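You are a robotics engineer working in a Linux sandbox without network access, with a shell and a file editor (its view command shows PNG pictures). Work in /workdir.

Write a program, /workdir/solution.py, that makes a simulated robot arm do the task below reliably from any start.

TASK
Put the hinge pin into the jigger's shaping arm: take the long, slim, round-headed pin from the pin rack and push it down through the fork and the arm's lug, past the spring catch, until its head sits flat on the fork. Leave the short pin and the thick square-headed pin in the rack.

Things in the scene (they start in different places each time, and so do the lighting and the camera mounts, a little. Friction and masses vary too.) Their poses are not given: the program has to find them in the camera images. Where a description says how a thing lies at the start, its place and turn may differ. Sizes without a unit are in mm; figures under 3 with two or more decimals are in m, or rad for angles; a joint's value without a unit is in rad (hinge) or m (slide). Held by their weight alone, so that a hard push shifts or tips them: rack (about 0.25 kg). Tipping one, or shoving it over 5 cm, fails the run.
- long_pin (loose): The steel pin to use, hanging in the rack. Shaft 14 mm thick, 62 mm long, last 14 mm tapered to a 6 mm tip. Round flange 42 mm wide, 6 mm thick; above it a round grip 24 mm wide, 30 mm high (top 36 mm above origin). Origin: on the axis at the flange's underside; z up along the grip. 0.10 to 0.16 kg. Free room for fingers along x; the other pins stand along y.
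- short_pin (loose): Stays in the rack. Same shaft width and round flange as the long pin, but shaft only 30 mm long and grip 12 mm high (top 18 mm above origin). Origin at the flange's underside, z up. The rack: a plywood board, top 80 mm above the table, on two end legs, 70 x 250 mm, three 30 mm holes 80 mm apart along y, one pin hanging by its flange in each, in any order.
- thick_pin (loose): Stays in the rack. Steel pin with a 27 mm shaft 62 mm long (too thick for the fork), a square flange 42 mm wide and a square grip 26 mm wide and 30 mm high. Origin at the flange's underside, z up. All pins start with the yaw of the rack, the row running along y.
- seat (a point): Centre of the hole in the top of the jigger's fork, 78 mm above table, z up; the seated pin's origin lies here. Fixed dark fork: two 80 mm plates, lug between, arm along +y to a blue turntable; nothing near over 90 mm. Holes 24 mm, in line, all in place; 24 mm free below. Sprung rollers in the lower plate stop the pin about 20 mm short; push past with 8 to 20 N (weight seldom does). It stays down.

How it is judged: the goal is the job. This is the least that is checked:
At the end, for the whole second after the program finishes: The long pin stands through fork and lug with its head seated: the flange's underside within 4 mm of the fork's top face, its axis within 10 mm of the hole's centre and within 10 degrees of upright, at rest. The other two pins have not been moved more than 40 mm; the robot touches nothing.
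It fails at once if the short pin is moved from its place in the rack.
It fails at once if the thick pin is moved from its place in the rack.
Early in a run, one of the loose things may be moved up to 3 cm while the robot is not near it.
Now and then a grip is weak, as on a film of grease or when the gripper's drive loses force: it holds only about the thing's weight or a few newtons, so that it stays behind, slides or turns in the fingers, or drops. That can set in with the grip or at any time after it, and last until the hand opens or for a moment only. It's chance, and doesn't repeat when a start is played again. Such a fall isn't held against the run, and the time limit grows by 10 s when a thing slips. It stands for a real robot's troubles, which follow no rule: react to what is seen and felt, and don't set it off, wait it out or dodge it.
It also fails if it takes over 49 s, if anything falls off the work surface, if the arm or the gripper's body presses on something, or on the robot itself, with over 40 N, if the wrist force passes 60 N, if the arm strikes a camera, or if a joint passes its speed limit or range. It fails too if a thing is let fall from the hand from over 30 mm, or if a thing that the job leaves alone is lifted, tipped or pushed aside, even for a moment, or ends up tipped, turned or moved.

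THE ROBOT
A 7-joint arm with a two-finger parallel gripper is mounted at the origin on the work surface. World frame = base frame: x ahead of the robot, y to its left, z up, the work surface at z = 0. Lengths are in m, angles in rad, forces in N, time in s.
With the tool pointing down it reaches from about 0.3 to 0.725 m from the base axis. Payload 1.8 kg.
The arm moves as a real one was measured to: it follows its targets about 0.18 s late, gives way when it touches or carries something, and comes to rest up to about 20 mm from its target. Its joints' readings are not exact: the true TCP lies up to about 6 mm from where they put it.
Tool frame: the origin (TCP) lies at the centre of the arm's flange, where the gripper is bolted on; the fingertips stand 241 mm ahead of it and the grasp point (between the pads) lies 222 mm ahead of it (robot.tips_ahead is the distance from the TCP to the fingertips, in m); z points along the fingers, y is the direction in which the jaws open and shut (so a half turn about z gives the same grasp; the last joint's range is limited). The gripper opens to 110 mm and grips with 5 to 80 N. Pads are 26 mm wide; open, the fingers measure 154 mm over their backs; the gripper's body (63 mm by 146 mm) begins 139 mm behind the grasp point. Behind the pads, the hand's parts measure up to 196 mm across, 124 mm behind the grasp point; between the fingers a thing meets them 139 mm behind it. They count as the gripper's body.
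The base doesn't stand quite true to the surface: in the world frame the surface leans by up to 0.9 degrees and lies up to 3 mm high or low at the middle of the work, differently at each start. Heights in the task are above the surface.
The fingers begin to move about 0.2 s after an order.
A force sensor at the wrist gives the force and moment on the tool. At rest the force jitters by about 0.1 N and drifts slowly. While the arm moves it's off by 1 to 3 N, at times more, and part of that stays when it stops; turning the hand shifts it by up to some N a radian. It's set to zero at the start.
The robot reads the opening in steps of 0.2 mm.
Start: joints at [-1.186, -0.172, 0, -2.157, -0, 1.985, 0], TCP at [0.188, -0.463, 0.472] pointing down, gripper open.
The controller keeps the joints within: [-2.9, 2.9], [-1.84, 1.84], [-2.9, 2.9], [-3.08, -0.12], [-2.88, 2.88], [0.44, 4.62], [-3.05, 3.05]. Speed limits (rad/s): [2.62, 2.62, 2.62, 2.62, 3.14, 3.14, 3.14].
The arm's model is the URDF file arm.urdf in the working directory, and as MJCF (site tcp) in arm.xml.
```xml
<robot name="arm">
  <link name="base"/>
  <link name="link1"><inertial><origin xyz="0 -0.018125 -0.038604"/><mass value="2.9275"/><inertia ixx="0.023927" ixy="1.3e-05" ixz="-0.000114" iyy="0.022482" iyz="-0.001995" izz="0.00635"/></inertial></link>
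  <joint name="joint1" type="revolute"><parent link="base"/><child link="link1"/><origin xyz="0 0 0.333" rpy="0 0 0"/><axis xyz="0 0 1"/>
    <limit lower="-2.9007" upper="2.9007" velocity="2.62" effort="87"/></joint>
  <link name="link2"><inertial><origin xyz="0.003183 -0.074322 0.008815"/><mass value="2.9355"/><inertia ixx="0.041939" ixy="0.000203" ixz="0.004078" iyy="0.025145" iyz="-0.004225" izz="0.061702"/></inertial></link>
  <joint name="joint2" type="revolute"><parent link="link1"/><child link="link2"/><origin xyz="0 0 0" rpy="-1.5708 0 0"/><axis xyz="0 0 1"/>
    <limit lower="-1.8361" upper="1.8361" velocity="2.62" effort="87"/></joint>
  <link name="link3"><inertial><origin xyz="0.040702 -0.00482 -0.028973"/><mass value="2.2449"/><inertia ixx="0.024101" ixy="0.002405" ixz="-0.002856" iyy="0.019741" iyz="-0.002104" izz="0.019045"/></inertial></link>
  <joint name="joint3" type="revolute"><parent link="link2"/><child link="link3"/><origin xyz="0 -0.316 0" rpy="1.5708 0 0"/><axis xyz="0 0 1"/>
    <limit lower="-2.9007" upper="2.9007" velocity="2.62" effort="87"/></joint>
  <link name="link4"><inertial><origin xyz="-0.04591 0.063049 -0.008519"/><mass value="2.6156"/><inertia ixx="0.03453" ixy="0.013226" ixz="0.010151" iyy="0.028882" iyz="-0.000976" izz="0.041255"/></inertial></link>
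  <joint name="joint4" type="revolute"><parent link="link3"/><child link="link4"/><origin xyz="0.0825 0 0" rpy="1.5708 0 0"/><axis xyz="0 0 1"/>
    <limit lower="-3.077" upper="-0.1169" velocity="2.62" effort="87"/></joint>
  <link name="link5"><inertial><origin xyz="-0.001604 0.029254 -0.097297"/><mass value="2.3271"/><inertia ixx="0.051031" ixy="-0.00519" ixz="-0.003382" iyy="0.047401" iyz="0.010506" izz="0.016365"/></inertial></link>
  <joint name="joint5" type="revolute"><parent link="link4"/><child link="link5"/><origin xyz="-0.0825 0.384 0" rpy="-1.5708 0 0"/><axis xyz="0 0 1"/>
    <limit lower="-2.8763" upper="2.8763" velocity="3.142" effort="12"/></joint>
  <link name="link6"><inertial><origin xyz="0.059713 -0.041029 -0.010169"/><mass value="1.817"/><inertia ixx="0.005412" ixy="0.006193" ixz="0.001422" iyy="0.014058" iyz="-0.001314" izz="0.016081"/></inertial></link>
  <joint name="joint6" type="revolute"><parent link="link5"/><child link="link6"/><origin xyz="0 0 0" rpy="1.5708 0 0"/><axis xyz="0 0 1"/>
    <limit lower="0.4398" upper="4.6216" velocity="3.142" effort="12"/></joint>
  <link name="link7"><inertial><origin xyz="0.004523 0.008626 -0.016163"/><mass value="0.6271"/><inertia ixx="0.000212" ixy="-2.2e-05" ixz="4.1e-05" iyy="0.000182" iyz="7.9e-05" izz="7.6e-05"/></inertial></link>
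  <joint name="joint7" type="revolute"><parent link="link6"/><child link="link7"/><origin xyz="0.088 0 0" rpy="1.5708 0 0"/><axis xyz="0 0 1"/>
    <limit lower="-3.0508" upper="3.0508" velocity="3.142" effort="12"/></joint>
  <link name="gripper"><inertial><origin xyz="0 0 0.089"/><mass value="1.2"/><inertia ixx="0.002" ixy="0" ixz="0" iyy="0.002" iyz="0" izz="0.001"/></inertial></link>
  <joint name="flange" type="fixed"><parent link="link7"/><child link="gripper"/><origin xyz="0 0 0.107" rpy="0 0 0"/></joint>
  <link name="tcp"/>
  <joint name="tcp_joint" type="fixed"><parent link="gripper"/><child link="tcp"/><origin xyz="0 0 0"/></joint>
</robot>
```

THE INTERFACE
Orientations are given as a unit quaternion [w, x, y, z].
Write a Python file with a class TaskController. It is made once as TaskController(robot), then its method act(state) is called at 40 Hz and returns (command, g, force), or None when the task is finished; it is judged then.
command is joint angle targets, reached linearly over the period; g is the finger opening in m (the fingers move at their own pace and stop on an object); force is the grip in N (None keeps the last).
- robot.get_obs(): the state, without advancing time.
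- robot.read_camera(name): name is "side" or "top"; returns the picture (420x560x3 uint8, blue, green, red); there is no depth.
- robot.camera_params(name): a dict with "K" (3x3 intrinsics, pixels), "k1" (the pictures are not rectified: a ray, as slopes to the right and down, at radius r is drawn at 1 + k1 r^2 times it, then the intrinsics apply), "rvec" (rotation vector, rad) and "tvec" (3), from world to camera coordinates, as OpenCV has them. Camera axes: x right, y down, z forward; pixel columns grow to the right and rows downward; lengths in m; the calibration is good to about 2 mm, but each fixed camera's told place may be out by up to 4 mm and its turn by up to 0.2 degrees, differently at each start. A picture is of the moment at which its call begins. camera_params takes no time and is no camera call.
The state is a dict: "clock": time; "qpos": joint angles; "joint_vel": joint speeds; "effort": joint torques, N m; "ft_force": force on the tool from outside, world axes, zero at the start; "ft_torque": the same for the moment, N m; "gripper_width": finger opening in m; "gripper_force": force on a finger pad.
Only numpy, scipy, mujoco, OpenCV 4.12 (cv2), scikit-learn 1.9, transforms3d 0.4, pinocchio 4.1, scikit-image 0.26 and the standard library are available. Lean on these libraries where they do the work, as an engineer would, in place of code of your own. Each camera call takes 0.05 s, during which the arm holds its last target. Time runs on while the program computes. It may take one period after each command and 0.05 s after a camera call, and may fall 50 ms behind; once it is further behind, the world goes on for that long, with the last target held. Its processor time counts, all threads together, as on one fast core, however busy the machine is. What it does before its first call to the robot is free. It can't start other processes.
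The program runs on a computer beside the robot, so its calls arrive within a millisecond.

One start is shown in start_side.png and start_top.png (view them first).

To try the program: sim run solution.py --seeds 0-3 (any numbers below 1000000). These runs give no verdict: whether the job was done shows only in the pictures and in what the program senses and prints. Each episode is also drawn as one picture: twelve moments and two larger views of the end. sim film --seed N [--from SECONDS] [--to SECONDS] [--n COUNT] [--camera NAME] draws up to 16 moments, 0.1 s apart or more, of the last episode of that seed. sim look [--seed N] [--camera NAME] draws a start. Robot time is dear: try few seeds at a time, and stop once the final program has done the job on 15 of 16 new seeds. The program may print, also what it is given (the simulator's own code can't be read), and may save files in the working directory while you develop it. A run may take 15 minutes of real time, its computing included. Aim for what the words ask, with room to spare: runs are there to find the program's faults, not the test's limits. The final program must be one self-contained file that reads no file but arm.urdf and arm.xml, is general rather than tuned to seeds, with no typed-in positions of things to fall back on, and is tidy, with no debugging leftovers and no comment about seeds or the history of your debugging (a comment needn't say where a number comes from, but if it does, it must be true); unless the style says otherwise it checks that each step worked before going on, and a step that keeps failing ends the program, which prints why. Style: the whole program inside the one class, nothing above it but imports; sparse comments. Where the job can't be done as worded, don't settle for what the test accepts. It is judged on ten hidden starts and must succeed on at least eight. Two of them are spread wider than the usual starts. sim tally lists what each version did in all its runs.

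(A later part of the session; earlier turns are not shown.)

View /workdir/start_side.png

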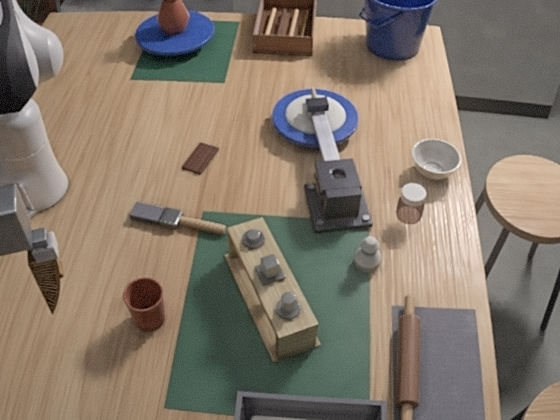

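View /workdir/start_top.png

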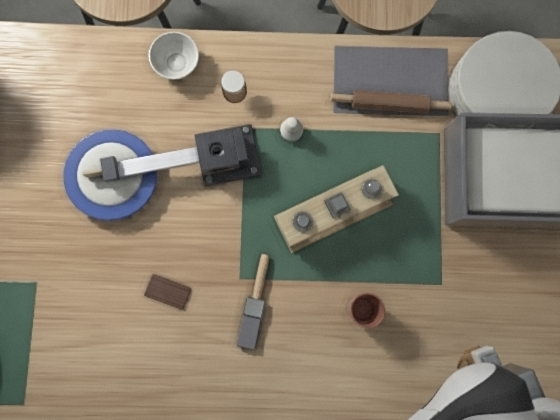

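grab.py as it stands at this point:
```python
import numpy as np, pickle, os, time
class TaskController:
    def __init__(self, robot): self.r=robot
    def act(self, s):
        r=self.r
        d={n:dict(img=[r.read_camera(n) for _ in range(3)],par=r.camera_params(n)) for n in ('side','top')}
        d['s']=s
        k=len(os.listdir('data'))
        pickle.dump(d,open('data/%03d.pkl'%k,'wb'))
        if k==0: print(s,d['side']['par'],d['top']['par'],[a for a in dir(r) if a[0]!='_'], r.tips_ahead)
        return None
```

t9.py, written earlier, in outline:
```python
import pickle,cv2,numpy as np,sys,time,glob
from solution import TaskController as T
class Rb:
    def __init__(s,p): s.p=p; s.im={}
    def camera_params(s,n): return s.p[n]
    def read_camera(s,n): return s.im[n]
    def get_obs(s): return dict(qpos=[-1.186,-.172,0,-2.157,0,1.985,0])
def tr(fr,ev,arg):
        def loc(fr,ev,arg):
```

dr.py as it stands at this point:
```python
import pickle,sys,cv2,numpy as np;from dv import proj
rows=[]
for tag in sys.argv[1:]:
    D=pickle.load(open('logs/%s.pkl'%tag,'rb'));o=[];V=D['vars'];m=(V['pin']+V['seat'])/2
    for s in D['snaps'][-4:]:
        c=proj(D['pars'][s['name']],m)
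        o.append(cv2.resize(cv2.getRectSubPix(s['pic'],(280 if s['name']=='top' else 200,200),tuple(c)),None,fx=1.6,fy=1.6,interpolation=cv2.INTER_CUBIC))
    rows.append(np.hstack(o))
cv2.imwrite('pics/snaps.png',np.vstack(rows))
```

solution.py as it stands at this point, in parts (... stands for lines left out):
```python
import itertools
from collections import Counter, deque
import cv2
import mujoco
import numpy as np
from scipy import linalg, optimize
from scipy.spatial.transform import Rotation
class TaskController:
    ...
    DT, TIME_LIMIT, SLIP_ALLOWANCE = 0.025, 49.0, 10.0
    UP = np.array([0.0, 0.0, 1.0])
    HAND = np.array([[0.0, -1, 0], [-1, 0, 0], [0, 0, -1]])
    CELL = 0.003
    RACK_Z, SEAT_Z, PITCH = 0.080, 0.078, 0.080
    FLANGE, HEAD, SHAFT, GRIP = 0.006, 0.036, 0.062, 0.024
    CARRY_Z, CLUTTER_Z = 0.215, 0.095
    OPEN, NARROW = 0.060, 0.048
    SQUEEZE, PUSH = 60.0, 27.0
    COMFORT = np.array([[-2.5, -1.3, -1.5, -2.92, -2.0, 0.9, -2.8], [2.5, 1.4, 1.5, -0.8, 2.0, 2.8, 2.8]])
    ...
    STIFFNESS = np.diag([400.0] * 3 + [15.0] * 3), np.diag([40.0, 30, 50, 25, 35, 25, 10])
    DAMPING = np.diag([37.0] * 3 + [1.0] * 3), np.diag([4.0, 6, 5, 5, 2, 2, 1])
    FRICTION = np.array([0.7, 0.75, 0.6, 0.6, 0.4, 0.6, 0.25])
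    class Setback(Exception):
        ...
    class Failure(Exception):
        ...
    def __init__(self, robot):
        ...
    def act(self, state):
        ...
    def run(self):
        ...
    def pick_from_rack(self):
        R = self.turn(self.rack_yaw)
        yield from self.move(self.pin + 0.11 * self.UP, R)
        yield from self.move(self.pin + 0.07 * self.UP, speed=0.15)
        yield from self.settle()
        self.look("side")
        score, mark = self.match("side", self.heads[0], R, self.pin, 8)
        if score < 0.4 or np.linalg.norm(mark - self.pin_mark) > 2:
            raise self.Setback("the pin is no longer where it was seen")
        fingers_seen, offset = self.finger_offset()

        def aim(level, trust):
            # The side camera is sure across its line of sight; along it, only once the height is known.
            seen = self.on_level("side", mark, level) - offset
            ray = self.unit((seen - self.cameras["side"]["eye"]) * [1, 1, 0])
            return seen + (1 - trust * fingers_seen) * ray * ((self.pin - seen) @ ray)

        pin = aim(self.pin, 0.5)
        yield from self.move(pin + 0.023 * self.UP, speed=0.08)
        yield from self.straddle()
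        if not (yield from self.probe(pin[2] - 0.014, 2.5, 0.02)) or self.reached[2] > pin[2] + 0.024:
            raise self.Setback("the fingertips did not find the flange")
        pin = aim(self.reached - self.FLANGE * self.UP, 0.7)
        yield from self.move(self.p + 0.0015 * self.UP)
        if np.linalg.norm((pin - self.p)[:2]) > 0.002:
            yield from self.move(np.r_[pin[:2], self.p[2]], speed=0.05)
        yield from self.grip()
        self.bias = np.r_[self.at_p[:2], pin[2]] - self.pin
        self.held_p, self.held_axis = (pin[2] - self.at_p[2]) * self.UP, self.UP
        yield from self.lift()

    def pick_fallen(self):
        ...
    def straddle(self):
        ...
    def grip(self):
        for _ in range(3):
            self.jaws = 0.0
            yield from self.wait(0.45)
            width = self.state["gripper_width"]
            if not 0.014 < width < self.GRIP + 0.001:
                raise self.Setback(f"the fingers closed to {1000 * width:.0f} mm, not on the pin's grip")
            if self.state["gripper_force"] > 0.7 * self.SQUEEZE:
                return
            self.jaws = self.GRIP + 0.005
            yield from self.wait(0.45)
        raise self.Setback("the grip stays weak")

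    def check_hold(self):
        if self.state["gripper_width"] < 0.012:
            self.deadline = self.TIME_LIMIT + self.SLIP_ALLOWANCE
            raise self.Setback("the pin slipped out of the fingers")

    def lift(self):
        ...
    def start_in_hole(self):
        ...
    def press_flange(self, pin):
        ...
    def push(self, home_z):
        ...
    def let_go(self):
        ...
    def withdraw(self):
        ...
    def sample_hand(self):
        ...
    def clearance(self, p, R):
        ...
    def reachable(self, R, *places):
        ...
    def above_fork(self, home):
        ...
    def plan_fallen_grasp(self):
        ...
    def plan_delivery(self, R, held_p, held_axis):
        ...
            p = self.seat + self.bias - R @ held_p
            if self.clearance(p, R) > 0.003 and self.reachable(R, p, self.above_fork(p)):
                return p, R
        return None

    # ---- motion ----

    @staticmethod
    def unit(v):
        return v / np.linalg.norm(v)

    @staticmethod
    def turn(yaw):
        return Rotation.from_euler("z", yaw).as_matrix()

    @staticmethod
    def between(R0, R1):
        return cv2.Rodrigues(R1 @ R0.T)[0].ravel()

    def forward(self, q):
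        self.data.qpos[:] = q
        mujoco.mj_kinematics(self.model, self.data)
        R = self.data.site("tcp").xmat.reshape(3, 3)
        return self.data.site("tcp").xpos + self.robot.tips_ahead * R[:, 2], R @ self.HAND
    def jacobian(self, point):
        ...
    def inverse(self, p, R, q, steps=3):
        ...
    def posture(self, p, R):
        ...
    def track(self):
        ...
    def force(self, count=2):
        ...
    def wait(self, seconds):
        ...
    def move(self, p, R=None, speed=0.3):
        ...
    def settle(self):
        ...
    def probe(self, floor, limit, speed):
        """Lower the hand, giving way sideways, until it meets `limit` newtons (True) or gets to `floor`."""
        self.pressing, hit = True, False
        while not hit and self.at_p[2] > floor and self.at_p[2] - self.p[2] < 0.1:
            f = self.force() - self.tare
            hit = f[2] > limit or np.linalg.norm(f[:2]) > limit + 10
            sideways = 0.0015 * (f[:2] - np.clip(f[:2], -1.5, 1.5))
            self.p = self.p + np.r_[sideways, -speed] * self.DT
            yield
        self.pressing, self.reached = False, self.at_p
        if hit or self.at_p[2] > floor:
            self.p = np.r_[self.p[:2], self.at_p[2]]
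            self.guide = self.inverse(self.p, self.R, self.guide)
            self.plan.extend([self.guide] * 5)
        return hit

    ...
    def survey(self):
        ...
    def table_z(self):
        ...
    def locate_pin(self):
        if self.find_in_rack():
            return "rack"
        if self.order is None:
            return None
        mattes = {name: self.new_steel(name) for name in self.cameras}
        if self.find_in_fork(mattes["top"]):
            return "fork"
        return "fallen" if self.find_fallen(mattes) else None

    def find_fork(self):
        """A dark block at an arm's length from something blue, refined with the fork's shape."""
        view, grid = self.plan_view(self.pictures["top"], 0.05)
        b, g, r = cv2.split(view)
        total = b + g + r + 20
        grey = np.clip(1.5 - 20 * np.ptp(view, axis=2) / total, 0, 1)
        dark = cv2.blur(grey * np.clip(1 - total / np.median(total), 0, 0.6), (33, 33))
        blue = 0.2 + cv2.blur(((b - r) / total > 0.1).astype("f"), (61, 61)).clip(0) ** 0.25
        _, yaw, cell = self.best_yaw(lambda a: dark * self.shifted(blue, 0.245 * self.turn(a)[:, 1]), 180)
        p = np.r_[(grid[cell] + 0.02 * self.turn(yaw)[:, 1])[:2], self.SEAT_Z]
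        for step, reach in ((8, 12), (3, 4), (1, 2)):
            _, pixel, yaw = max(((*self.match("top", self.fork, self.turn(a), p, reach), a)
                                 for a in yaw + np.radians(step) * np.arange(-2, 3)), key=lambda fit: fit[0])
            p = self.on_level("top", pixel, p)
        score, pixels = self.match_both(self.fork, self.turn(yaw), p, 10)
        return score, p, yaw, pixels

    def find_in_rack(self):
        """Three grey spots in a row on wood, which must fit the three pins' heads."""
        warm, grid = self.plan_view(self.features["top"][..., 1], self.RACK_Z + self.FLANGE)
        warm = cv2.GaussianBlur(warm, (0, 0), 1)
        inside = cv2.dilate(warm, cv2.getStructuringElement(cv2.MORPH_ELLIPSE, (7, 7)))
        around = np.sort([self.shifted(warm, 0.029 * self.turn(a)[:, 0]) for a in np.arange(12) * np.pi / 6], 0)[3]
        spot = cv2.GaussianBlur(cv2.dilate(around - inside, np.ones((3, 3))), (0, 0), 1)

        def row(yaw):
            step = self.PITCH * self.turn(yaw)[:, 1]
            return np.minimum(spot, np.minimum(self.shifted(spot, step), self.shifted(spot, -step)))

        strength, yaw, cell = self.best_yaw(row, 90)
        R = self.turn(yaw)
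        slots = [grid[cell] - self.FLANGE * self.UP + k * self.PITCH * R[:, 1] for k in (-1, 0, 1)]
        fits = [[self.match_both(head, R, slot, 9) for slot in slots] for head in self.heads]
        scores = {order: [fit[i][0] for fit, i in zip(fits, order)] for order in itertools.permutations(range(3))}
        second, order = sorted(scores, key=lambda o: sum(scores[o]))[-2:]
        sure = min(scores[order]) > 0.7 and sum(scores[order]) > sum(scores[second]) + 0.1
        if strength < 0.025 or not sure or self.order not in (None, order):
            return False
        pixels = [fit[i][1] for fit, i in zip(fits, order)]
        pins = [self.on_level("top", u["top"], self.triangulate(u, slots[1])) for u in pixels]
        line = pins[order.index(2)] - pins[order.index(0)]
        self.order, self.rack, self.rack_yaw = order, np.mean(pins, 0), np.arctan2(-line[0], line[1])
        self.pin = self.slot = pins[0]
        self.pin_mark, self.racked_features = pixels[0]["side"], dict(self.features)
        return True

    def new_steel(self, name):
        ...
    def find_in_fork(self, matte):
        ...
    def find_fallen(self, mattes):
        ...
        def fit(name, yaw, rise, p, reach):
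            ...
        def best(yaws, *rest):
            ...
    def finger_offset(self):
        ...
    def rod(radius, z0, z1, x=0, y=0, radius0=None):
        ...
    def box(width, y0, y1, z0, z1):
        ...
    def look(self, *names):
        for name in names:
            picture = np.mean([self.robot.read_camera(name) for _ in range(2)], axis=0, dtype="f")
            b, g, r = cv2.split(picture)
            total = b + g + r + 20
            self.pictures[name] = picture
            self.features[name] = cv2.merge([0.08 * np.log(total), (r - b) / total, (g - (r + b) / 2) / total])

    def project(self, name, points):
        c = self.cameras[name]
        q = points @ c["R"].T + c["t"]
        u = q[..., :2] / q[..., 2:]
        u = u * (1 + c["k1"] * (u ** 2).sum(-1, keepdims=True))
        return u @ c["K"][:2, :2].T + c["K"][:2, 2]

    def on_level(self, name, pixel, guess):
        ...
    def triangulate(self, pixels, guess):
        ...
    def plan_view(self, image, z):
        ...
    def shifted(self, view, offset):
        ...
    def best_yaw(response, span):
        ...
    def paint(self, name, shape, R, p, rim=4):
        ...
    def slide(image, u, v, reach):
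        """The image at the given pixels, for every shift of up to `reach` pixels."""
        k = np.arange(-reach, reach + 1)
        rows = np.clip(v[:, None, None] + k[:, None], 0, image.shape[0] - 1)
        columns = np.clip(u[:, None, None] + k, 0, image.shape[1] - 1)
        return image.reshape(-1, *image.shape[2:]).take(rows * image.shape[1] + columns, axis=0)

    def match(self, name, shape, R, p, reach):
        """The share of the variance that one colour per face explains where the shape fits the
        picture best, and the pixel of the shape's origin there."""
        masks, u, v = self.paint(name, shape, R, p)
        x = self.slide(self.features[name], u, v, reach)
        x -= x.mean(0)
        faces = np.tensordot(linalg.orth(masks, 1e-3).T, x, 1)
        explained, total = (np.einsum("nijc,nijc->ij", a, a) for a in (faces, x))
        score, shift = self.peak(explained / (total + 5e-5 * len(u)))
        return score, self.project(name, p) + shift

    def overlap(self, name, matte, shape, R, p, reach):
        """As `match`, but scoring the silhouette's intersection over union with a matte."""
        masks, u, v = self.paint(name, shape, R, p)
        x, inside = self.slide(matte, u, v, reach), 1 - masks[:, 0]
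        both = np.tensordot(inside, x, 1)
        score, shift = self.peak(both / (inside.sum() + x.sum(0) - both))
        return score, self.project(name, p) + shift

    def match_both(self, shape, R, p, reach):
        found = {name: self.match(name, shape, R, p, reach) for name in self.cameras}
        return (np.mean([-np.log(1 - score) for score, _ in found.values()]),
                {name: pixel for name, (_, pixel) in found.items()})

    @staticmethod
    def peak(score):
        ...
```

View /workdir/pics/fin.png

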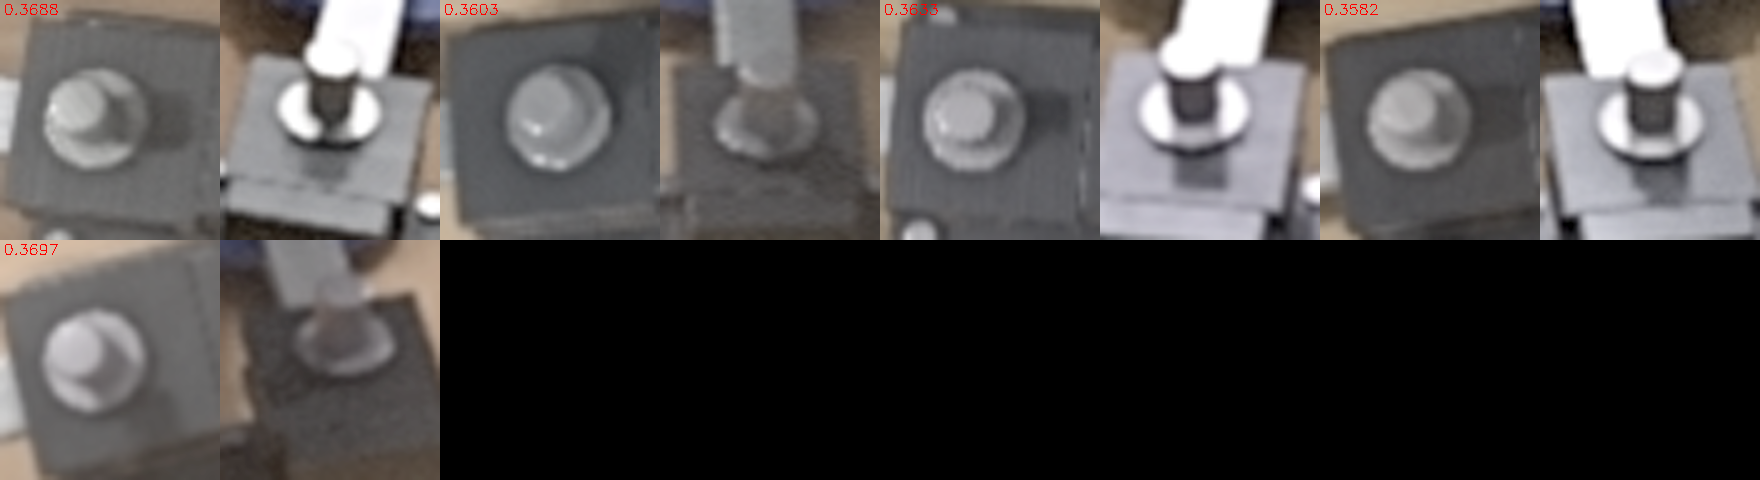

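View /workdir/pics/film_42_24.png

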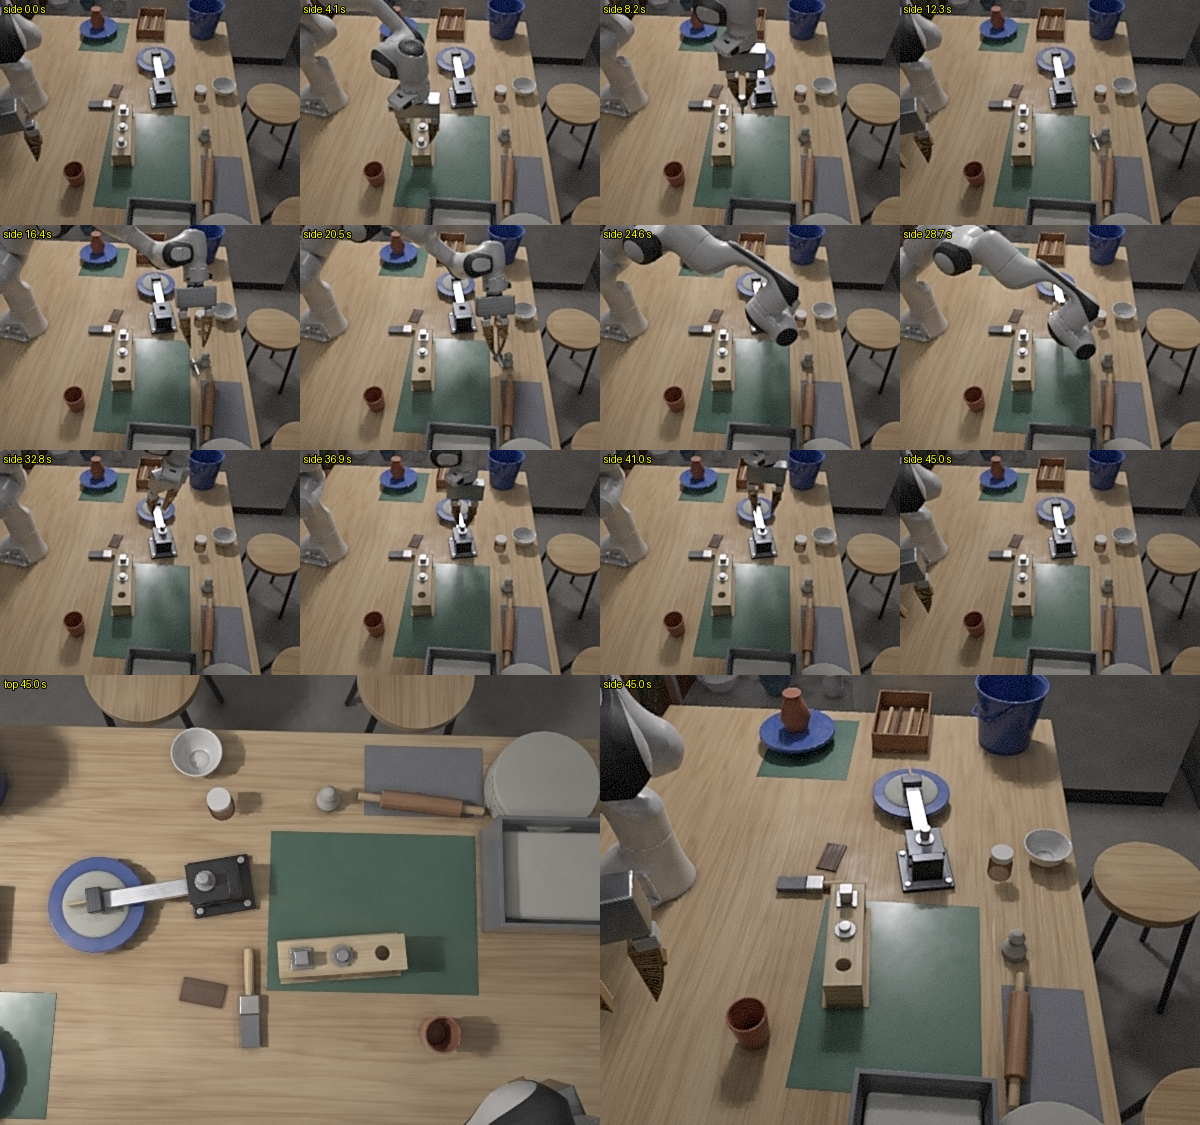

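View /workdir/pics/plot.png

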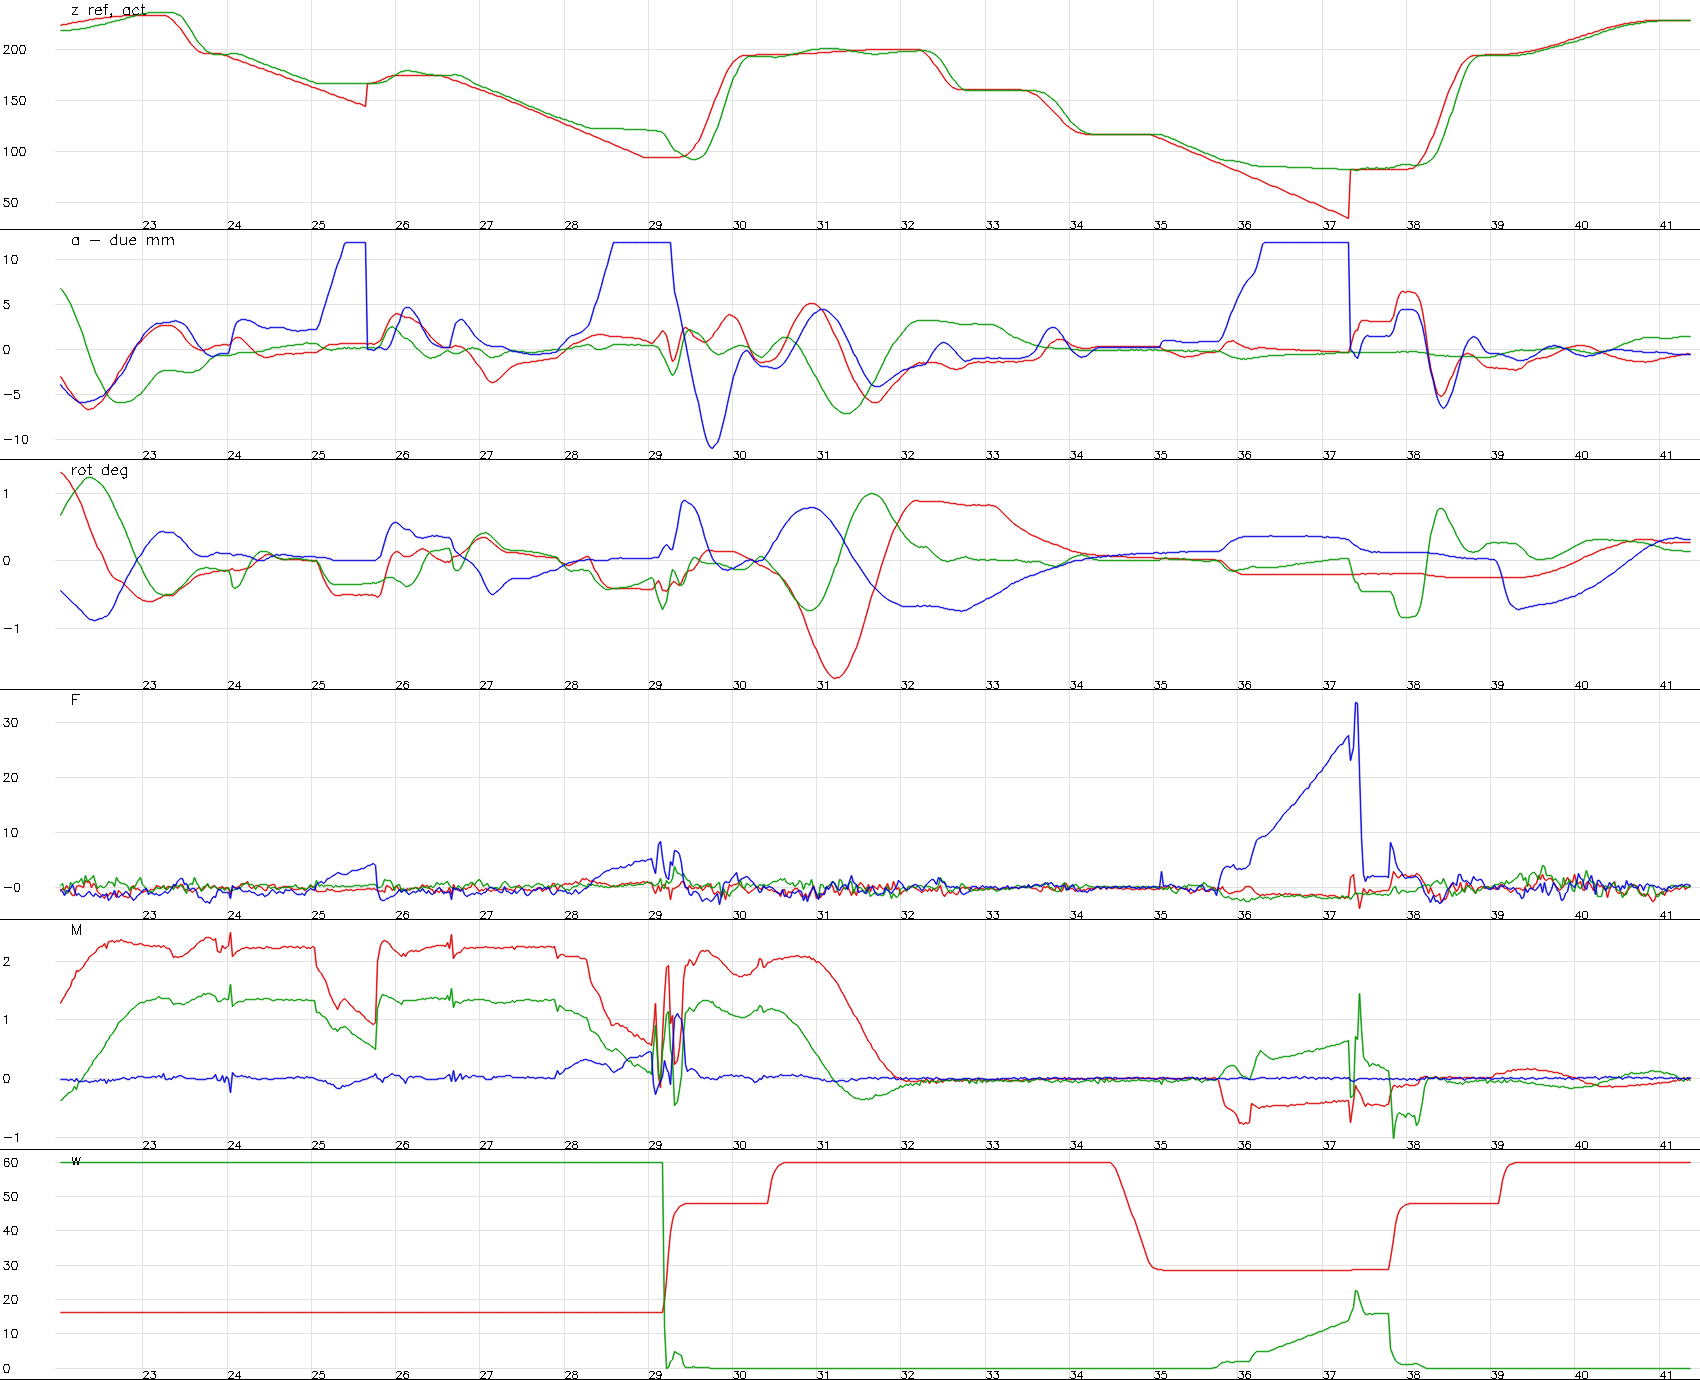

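```bash
cd /workdir; python3 - <<'E'
s=open('solution.py').read()
def rep(a,b):
    global s
    assert a in s,a
    s=s.replace(a,b)
rep("        if hit or self.at_p[2] > floor:\n","        if hit or self.at_p[2] - self.p[2] > 0.012:\n")
rep("if not 0.014 < width <","if not 0.012 < width <")
rep('self.state["gripper_width"] < 0.012:','self.state["gripper_width"] < 0.009:')
open('solution.py','w').write(s)
E
sed -i 's/range(3)\]/range(2)]/' grab.py; sim run grab.py --seeds 100-135 | tail -1
cat > t14.py <<'E'
from t9 import *
out=[]
for f in sorted(glob.glob('data/*.pkl'))[12:]:
    d=pickle.load(open(f,'rb'));rb=Rb({n:d[n]['par'] for n in('top','side')});c=T(rb);cnt=[0]
    def rd(n): cnt[0]+=1; return d[n]['img'][cnt[0]%2]
    rb.read_camera=rd;K0=c.cameras['side']['K'][:2,2].copy()
    sys.settrace(tr);c.survey();a=c.locate_pin();sys.settrace(None);k=keep['find_in_rack'];sc=k['scores']
    print(f[5:8],a,c.pin.round(3),'%.0f'%np.degrees(c.rack_yaw),c.seat.round(3),'%.0f'%np.degrees(c.fork_yaw),'fork %.2f'%keep['survey']['score'],'rack %.3f min %.2f margin %.2f'%(k['strength'],min(sc[k['order']]),sum(sc[k['order']])-sum(sc[k['second']])),(c.cameras['side']['K'][:2,2]-K0).round(1),'dz %.1f'%((c.seat[2]-c.pin[2])*1e3))
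    o=[]
    for n,p,sh,yaw in (('side',c.pin,c.heads[0],0),('top',c.seat,c.fork[-2:],c.fork_yaw)):
        u=np.round(c.project(n,p))-25;im=cv2.resize(cv2.getRectSubPix(c.pictures[n],(50,50),tuple(u+24.5)),None,fx=3,fy=3,interpolation=cv2.INTER_CUBIC);im=(255*np.clip(im/255,0,1)**.7).astype('u1')
        for b in sh: cv2.polylines(im,[np.round((c.project(n,b[1]@c.turn(yaw).T+p)-u+.5)*3-.5).astype('i4')],True,(0,0,255))
        o.append(im)
    cv2.putText(o[0],f[5:8],(3,12),0,.4,(255,0,0));out.append(np.hstack(o))
while len(out)%6: out.append(out[0]*0)
cv2.imwrite('pics/snaps.png',np.vstack([np.hstack(out[i:i+6]) for i in range(0,len(out),6)]))
E
OMP_NUM_THREADS=1 python3 t14.py
```

View /workdir/pics/snaps.png

```text
36 run
012 rack [ 0.559 -0.137  0.079] 15 [0.53 0.03 0.08] 10 fork 0.75 rack 0.058 min 1.48 margin 0.62 [-3.1  0.1] dz 0.9
013 rack [ 0.635 -0.307  0.08 ] 19 [0.519 0.133 0.079] -16 fork 1.32 rack 0.050 min 1.47 margin 0.63 [ 0.3 -0.3] dz -1.4
014 rack [ 0.658 -0.244  0.078] 10 [ 0.43  -0.039  0.075] 4 fork 1.06 rack 0.058 min 1.53 margin 0.77 [-0.2  1.1] dz -3.4
015 rack [ 0.501 -0.27   0.071] -1 [0.678 0.104 0.073] -5 fork 1.41 rack 0.069 min 1.59 margin 0.97 [-1.6  2. ] dz 1.9
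016 rack [ 0.533 -0.166  0.078] -4 [0.612 0.075 0.078] 8 fork 1.63 rack 0.065 min 1.59 margin 0.75 [-0.4  0. ] dz 0.3
017 rack [ 0.612 -0.191  0.077] 1 [0.629 0.075 0.076] 0 fork 1.63 rack 0.051 min 1.50 margin 0.79 [-3.2  1.3] dz -0.3
018 rack [ 0.466 -0.192  0.084] 8 [0.659 0.066 0.08 ] 9 fork 1.36 rack 0.069 min 1.71 margin 0.72 [-1.5 -0.5] dz -3.7
019 rack [ 0.534 -0.194  0.077] 17 [0.526 0.143 0.076] -1 fork 1.45 rack 0.070 min 1.68 margin 0.61 [0.7 0.3] dz -0.2
020 rack [ 0.517 -0.074  0.083] 16 [0.666 0.145 0.085] -2 fork 1.47 rack 0.064 min 1.66 margin 0.99 [ 2.1 -2.5] dz 1.4
021 rack [ 0.678 -0.102  0.087] -10 [0.494 0.003 0.086] 9 fork 0.92 rack 0.081 min 1.80 margin 0.89 [ 1.8 -2.9] dz -1.7
022 rack [ 0.405 -0.31   0.072] -13 [0.591 0.068 0.077] 9 fork 1.53 rack 0.078 min 1.62 margin 0.87 [ 5.5 -0.5] dz 4.4
023 rack [ 0.639 -0.123  0.085] 44 [0.467 0.067 0.082] -12 fork 1.48 rack 0.064 min 1.42 margin 0.82 [ 2.3 -1.7] dz -2.5
024 rack [ 0.512 -0.057  0.081] -8 [0.394 0.165 0.08 ] 4 fork 1.46 rack 0.054 min 1.63 margin 0.78 [-3.2 -0.1] dz -1.2
025 rack [ 0.608 -0.246  0.075] -6 [0.659 0.136 0.073] 0 fork 1.53 rack 0.058 min 1.77 margin 1.08 [0.5 1.5] dz -1.8
026 rack [ 0.439 -0.246  0.085] 20 [ 0.636 -0.008  0.082] -4 fork 0.85 rack 0.064 min 1.23 margin 0.76 [ 2.9 -2. ] dz -2.2
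027 rack [ 0.552 -0.154  0.076] 13 [0.47  0.12  0.074] -14 fork 1.39 rack 0.067 min 1.56 margin 0.81 [0.  1.1] dz -1.1
028 rack [ 0.455 -0.29   0.073] 4 [0.508 0.14  0.078] -5 fork 1.48 rack 0.076 min 1.78 margin 0.94 [ 1.6 -0.4] dz 5.9
029 rack [ 0.625 -0.142  0.08 ] -10 [0.524 0.028 0.077] 15 fork 0.84 rack 0.055 min 1.61 margin 0.78 [2.2 0.1] dz -3.1
030 rack [ 0.639 -0.306  0.076] -22 [0.602 0.125 0.078] -12 fork 1.36 rack 0.081 min 1.75 margin 0.77 [ 1.2 -0.3] dz 2.1
031 rack [ 0.497 -0.186  0.076] 1 [0.676 0.047 0.076] -10 fork 1.10 rack 0.066 min 1.59 margin 0.71 [3.8 0. ] dz 0.4
032 rack [ 0.591 -0.104  0.077] -21 [0.536 0.113 0.076] 14 fork 1.49 rack 0.068 min 1.67 margin 0.88 [-2.5  1.1] dz -0.9
033 rack [ 0.598 -0.206  0.082] 13 [0.495 0.159 0.082] -9 fork 1.46 rack 0.051 min 1.54 margin 0.66 [ 1.9 -1.6] dz -0.5
034 rack [ 0.598 -0.304  0.078] 28 [0.48  0.029 0.076] 17 fork 1.14 rack 0.068 min 1.71 margin 0.85 [2.6 0.3] dz -2.1
035 rack [ 0.473 -0.125  0.079] -10 [0.658 0.068 0.076] -11 fork 1.35 rack 0.071 min 1.52 margin 0.74 [0.2 0.5] dz -2.7
036 rack [ 0.608 -0.186  0.082] 11 [0.667 0.139 0.081] 8 fork 1.53 rack 0.065 min 1.54 margin 1.04 [-4.6  0. ] dz -0.6
037 rack [ 0.628 -0.158  0.079] 7 [0.619 0.024 0.078] -16 fork 0.94 rack 0.058 min 1.63 margin 0.75 [ 2.1 -0.4] dz -1.0
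038 rack [ 0.517 -0.226  0.083] 14 [0.529 0.04  0.079] 17 fork 0.94 rack 0.063 min 1.59 margin 0.75 [-0.5 -0.3] dz -3.9
039 rack [ 0.474 -0.329  0.079] -3 [0.516 0.043 0.078] -9 fork 0.90 rack 0.069 min 1.45 margin 0.63 [-0.5  0. ] dz -0.3
040 rack [ 0.694 -0.059  0.077] -13 [0.51  0.139 0.076] -7 fork 1.40 rack 0.058 min 1.48 margin 0.50 [-1.1  0.6] dz -0.4
041 rack [ 0.486 -0.24   0.088] 3 [ 0.618 -0.022  0.063] 36 fork 0.63 rack 0.077 min 1.47 margin 0.90 [-2.9  5.3] dz -24.2
042 rack [ 0.469 -0.25   0.074] -3 [0.478 0.063 0.076] -3 fork 1.35 rack 0.067 min 1.54 margin 0.79 [-0.6  0.9] dz 1.2
043 rack [ 0.52  -0.078  0.08 ] -14 [0.476 0.163 0.078] -4 fork 1.46 rack 0.075 min 1.56 margin 0.78 [ 1.7 -0.3] dz -2.2
044 rack [ 0.468 -0.175  0.086] -19 [0.515 0.074 0.084] 1 fork 1.63 rack 0.073 min 1.65 margin 0.80 [-2.2 -1.6] dz -2.0
045 rack [ 0.452 -0.366  0.076] -27 [0.649 0.002 0.077] -4 fork 1.12 rack 0.067 min 1.71 margin 0.71 [ 3.  -0.2] dz 1.1
046 rack [ 0.456 -0.058  0.075] 18 [0.612 0.107 0.074] 15 fork 1.39 rack 0.065 min 1.55 margin 0.72 [-2.2  1.7] dz -1.6
047 rack [ 0.697 -0.148  0.092] 3 [ 0.447 -0.059  0.074] 25 fork 0.72 rack 0.063 min 1.50 margin 0.72 [4.9 0.4] dz -18.3
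```

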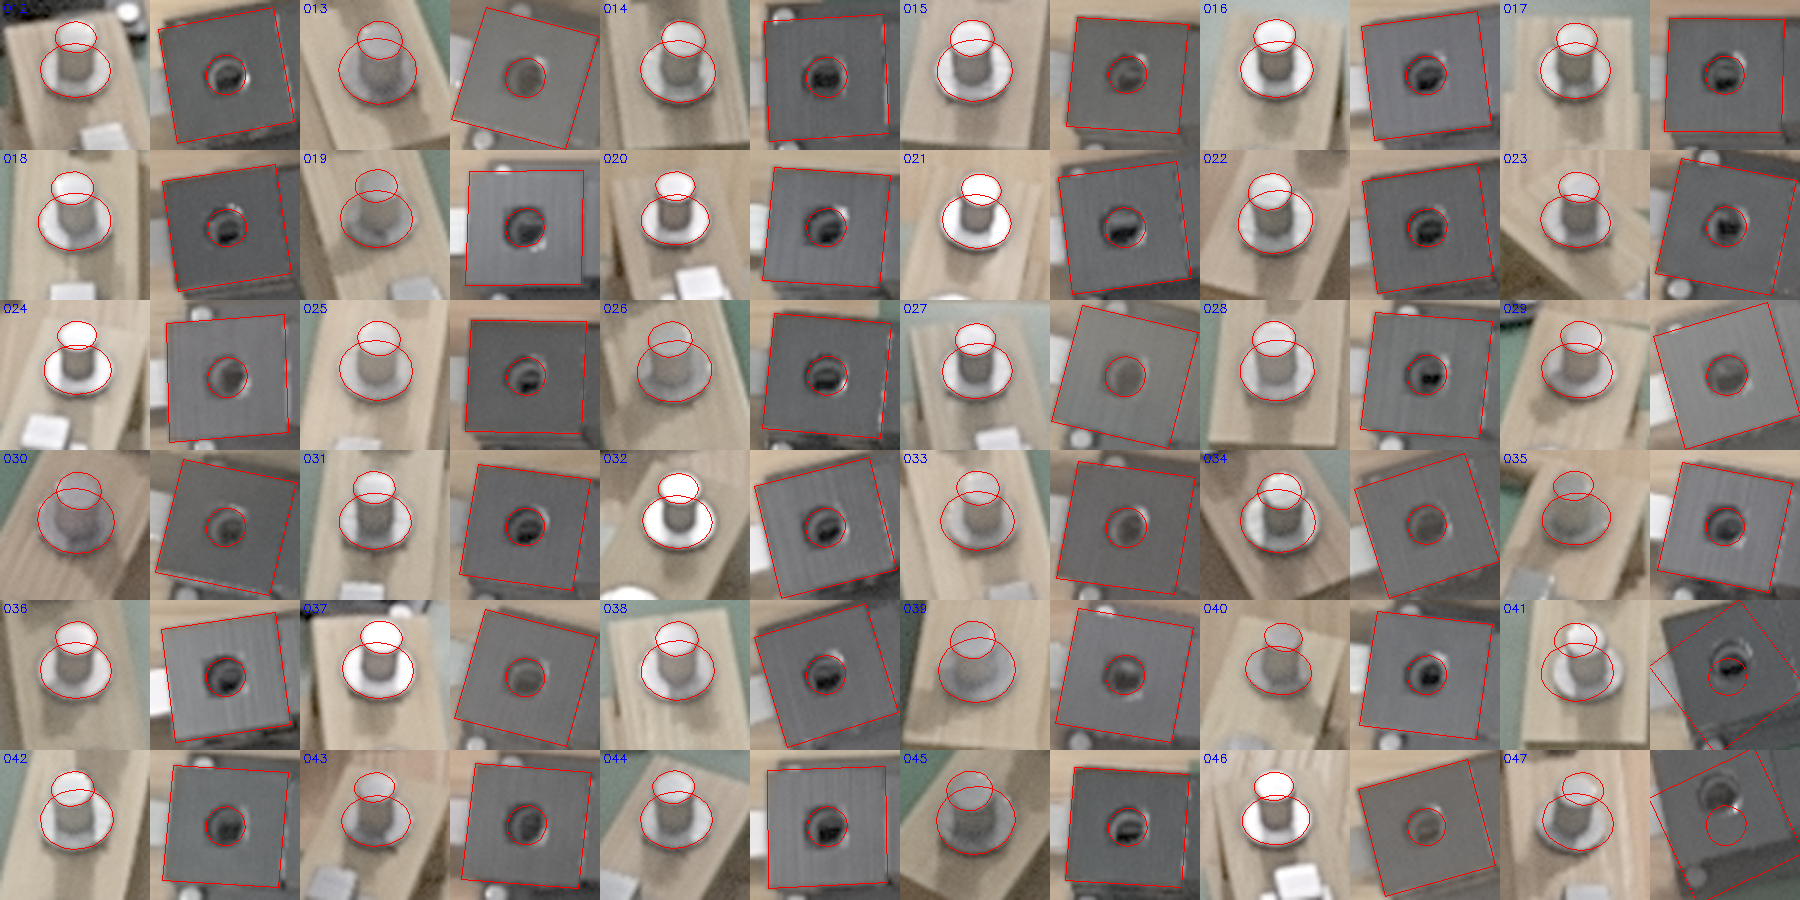

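```bash
cd /workdir; python3 - <<'E'
s=open('solution.py').read()
def rep(a,b):
    global s
    assert a in s,a
    s=s.replace(a,b)
rep('def match(self, name, shape, R, p, reach):','def match(self, name, image, shape, R, p, reach):')
rep('self.slide(self.features[name], u, v, reach)','self.slide(image, u, v, reach)')
rep('''    def match_both(self, shape, R, p, reach):
        found = {name: self.match(name, shape, R, p, reach) for name in self.cameras}''','''    def match_both(self, images, shape, R, p, reach):
        found = {name: self.match(name, image, shape, R, p, reach) for name, image in images.items()}''')
rep('self.match("side", self.heads[0]','self.match("side", self.features["side"], self.heads[0]')
rep('self.match_both(head, R,','self.match_both(self.features, head, R,')
rep('self.match("top", self.fork,','self.match("top", metal["top"], self.fork,')
rep('self.match_both(self.fork,','self.match_both(metal, self.fork,')
rep('''        for step, reach in ((8, 12)''','''        metal = {name: self.metal_only(features) for name, features in self.features.items()}
        for step, reach in ((8, 12)''')
rep('''    def project(self''','''    @staticmethod
    def metal_only(features):
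        """Features in which wood, mat and all else that is coloured look alike."""
        grey = np.clip((0.075 - np.linalg.norm(features[..., 1:], axis=2)) / 0.055, 0, 1)
        shade = features[..., 0] - np.median(features[..., 0])
        return cv2.merge([0.1 * grey, grey * shade])

    def project(self''')
open('solution.py','w').write(s)
E
sed -i "s/\[12:\]:/[0:]:/" t14.py; OMP_NUM_THREADS=1 python3 t14.py | sed 's/rack 0.*margin ....//'
```

View /workdir/pics/snaps.png

```text
000 rack [ 0.537 -0.291  0.078] 11 [0.44  0.124 0.082] -9 fork 1.48  [-2.5 -0.7] dz 3.6
001 rack [ 0.552 -0.275  0.077] 7 [0.597 0.144 0.081] -1 fork 1.38  [-0.5 -0.7] dz 3.8
002 rack [ 0.423 -0.168  0.076] -15 [0.552 0.067 0.077] 4 fork 1.36  [0.5 0.3] dz 1.4
003 rack [ 0.447 -0.099  0.072] -14 [0.64  0.126 0.07 ] 15 fork 1.27  [1.3 2.1] dz -1.1
004 rack [ 0.532 -0.261  0.08 ] -14 [0.592 0.079 0.081] -15 fork 1.50  [ 1.1 -1.1] dz 0.9
005 rack [ 0.437 -0.235  0.074] -4 [0.53  0.168 0.081] -8 fork 1.53  [ 0.5 -1. ] dz 7.1
006 rack [ 0.655 -0.205  0.079] -11 [0.494 0.142 0.082] -4 fork 1.33  [ 2.6 -1.6] dz 3.0
007 rack [ 0.505 -0.27   0.079] -3 [0.55  0.131 0.082] -4 fork 1.51  [-0.4 -1.2] dz 3.5
008 rack [ 0.525 -0.245  0.077] -20 [0.637 0.105 0.077] 2 fork 1.40  [-1.1  0.6] dz -0.3
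009 rack [ 0.395 -0.371  0.081] -3 [0.515 0.007 0.086] -16 fork 1.17  [ 0.1 -2.8] dz 5.7
010 rack [ 0.456 -0.206  0.082] 16 [0.607 0.125 0.079] 11 fork 1.59  [-3.6  0.2] dz -2.7
011 rack [ 0.583 -0.101  0.078] -14 [0.664 0.079 0.078] -7 fork 1.51  [ 3.2 -0.5] dz -0.3
012 rack [ 0.559 -0.137  0.076] 15 [0.529 0.027 0.082] 10 fork 1.07  [-2.3 -0.9] dz 5.5
013 rack [ 0.635 -0.307  0.079] 19 [0.519 0.132 0.079] -16 fork 1.36  [ 0.5 -0.5] dz -0.2
014 rack [ 0.659 -0.244  0.078] 10 [ 0.431 -0.04   0.076] 5 fork 1.24  [-0.5  0.7] dz -1.4
015 rack [ 0.501 -0.27   0.071] -1 [0.678 0.105 0.073] -6 fork 1.46  [-1.3  1.8] dz 2.3
016 rack [ 0.533 -0.166  0.078] -4 [0.612 0.075 0.079] 8 fork 1.59  [-0.4 -0.1] dz 1.0
017 rack [ 0.612 -0.191  0.076] 1 [0.629 0.076 0.076] 0 fork 1.49  [-3.2  1.2] dz -0.1
018 rack [ 0.466 -0.192  0.084] 8 [0.658 0.067 0.08 ] 9 fork 1.30  [-1.9 -0.4] dz -3.6
019 rack [ 0.534 -0.194  0.076] 17 [0.526 0.143 0.077] -1 fork 1.59  [ 0.9 -0. ] dz 1.5
020 rack [ 0.517 -0.074  0.083] 16 [0.666 0.145 0.086] -2 fork 1.39  [ 2.1 -2.7] dz 2.7
021 rack [ 0.678 -0.102  0.087] -10 [0.494 0.003 0.086] 9 fork 1.20  [ 2.2 -3.3] dz -0.2
022 rack [ 0.405 -0.31   0.072] -13 [0.591 0.068 0.077] 9 fork 1.53  [ 5.5 -0.5] dz 4.5
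023 rack [ 0.639 -0.123  0.084] 44 [0.467 0.067 0.083] -12 fork 1.28  [ 2.2 -1.9] dz -1.6
024 rack [ 0.512 -0.057  0.08 ] -8 [0.394 0.166 0.081] 4 fork 1.40  [-2.9 -0.4] dz 0.7
025 rack [ 0.608 -0.246  0.074] -6 [0.659 0.137 0.073] 0 fork 1.36  [0.4 1.4] dz -1.1
026 rack [ 0.439 -0.246  0.084] 20 [ 0.635 -0.009  0.084] -5 fork 1.17  [ 3.5 -2.5] dz 0.0
027 rack [ 0.552 -0.154  0.075] 13 [0.47  0.12  0.075] -15 fork 1.33  [0.3 0.9] dz -0.6
028 rack [ 0.455 -0.29   0.072] 4 [0.508 0.14  0.079] -5 fork 1.47  [ 1.6 -0.6] dz 6.8
029 rack [ 0.625 -0.142  0.079] -10 [0.524 0.025 0.079] 15 fork 1.39  [ 2.1 -0.6] dz 0.5
030 rack [ 0.639 -0.306  0.076] -22 [0.601 0.125 0.079] -12 fork 1.51  [ 1.4 -0.6] dz 3.2
031 rack [ 0.497 -0.186  0.074] 1 [0.674 0.043 0.078] -10 fork 1.26  [ 4.4 -0.8] dz 4.4
032 rack [ 0.591 -0.104  0.077] -21 [0.536 0.113 0.076] 14 fork 1.39  [-2.   1.2] dz -1.7
033 rack [ 0.598 -0.206  0.082] 13 [0.495 0.159 0.082] -9 fork 1.33  [ 1.6 -1.7] dz 0.6
034 rack [ 0.598 -0.304  0.076] 28 [0.48  0.025 0.078] 16 fork 1.03  [ 3.2 -0.5] dz 2.0
035 rack [ 0.473 -0.125  0.079] -10 [0.658 0.067 0.077] -11 fork 1.37  [0.7 0.2] dz -1.7
036 rack [ 0.608 -0.186  0.081] 11 [0.667 0.139 0.081] 8 fork 1.55  [-4.5 -0.2] dz 0.2
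037 rack [ 0.628 -0.158  0.077] 7 [0.618 0.02  0.081] -16 fork 1.01  [ 2.7 -1.3] dz 3.4
038 rack [ 0.517 -0.227  0.082] 14 [0.528 0.037 0.081] 16 fork 1.29  [-0.8 -0.9] dz -0.6
039 rack [ 0.474 -0.329  0.078] -3 [0.516 0.04  0.079] -8 fork 1.12  [ 0.4 -0.5] dz 1.5
040 rack [ 0.694 -0.059  0.076] -13 [0.51  0.139 0.077] -7 fork 1.45  [-1.2  0.4] dz 0.8
041 rack [ 0.488 -0.241  0.076] 3 [ 0.627 -0.027  0.078] 14 fork 1.43  [-0.6  0.1] dz 2.4
042 rack [ 0.469 -0.25   0.073] -3 [0.478 0.061 0.077] -4 fork 1.19  [-0.1  0.2] dz 4.5
043 rack [ 0.52  -0.078  0.08 ] -14 [0.476 0.163 0.078] -4 fork 1.30  [ 2.  -0.4] dz -1.8
044 rack [ 0.468 -0.175  0.086] -19 [0.515 0.075 0.084] 1 fork 1.70  [-1.9 -1.6] dz -2.1
045 rack [ 0.453 -0.366  0.075] -27 [0.648 0.001 0.078] -5 fork 1.24  [ 3.8 -0.8] dz 2.9
046 rack [ 0.456 -0.058  0.075] 18 [0.611 0.107 0.074] 15 fork 1.17  [-1.9  1.5] dz -0.6
047 rack [ 0.699 -0.148  0.083] 3 [ 0.449 -0.061  0.084] 28 fork 0.74  [ 5.8 -3.5] dz 1.3
```

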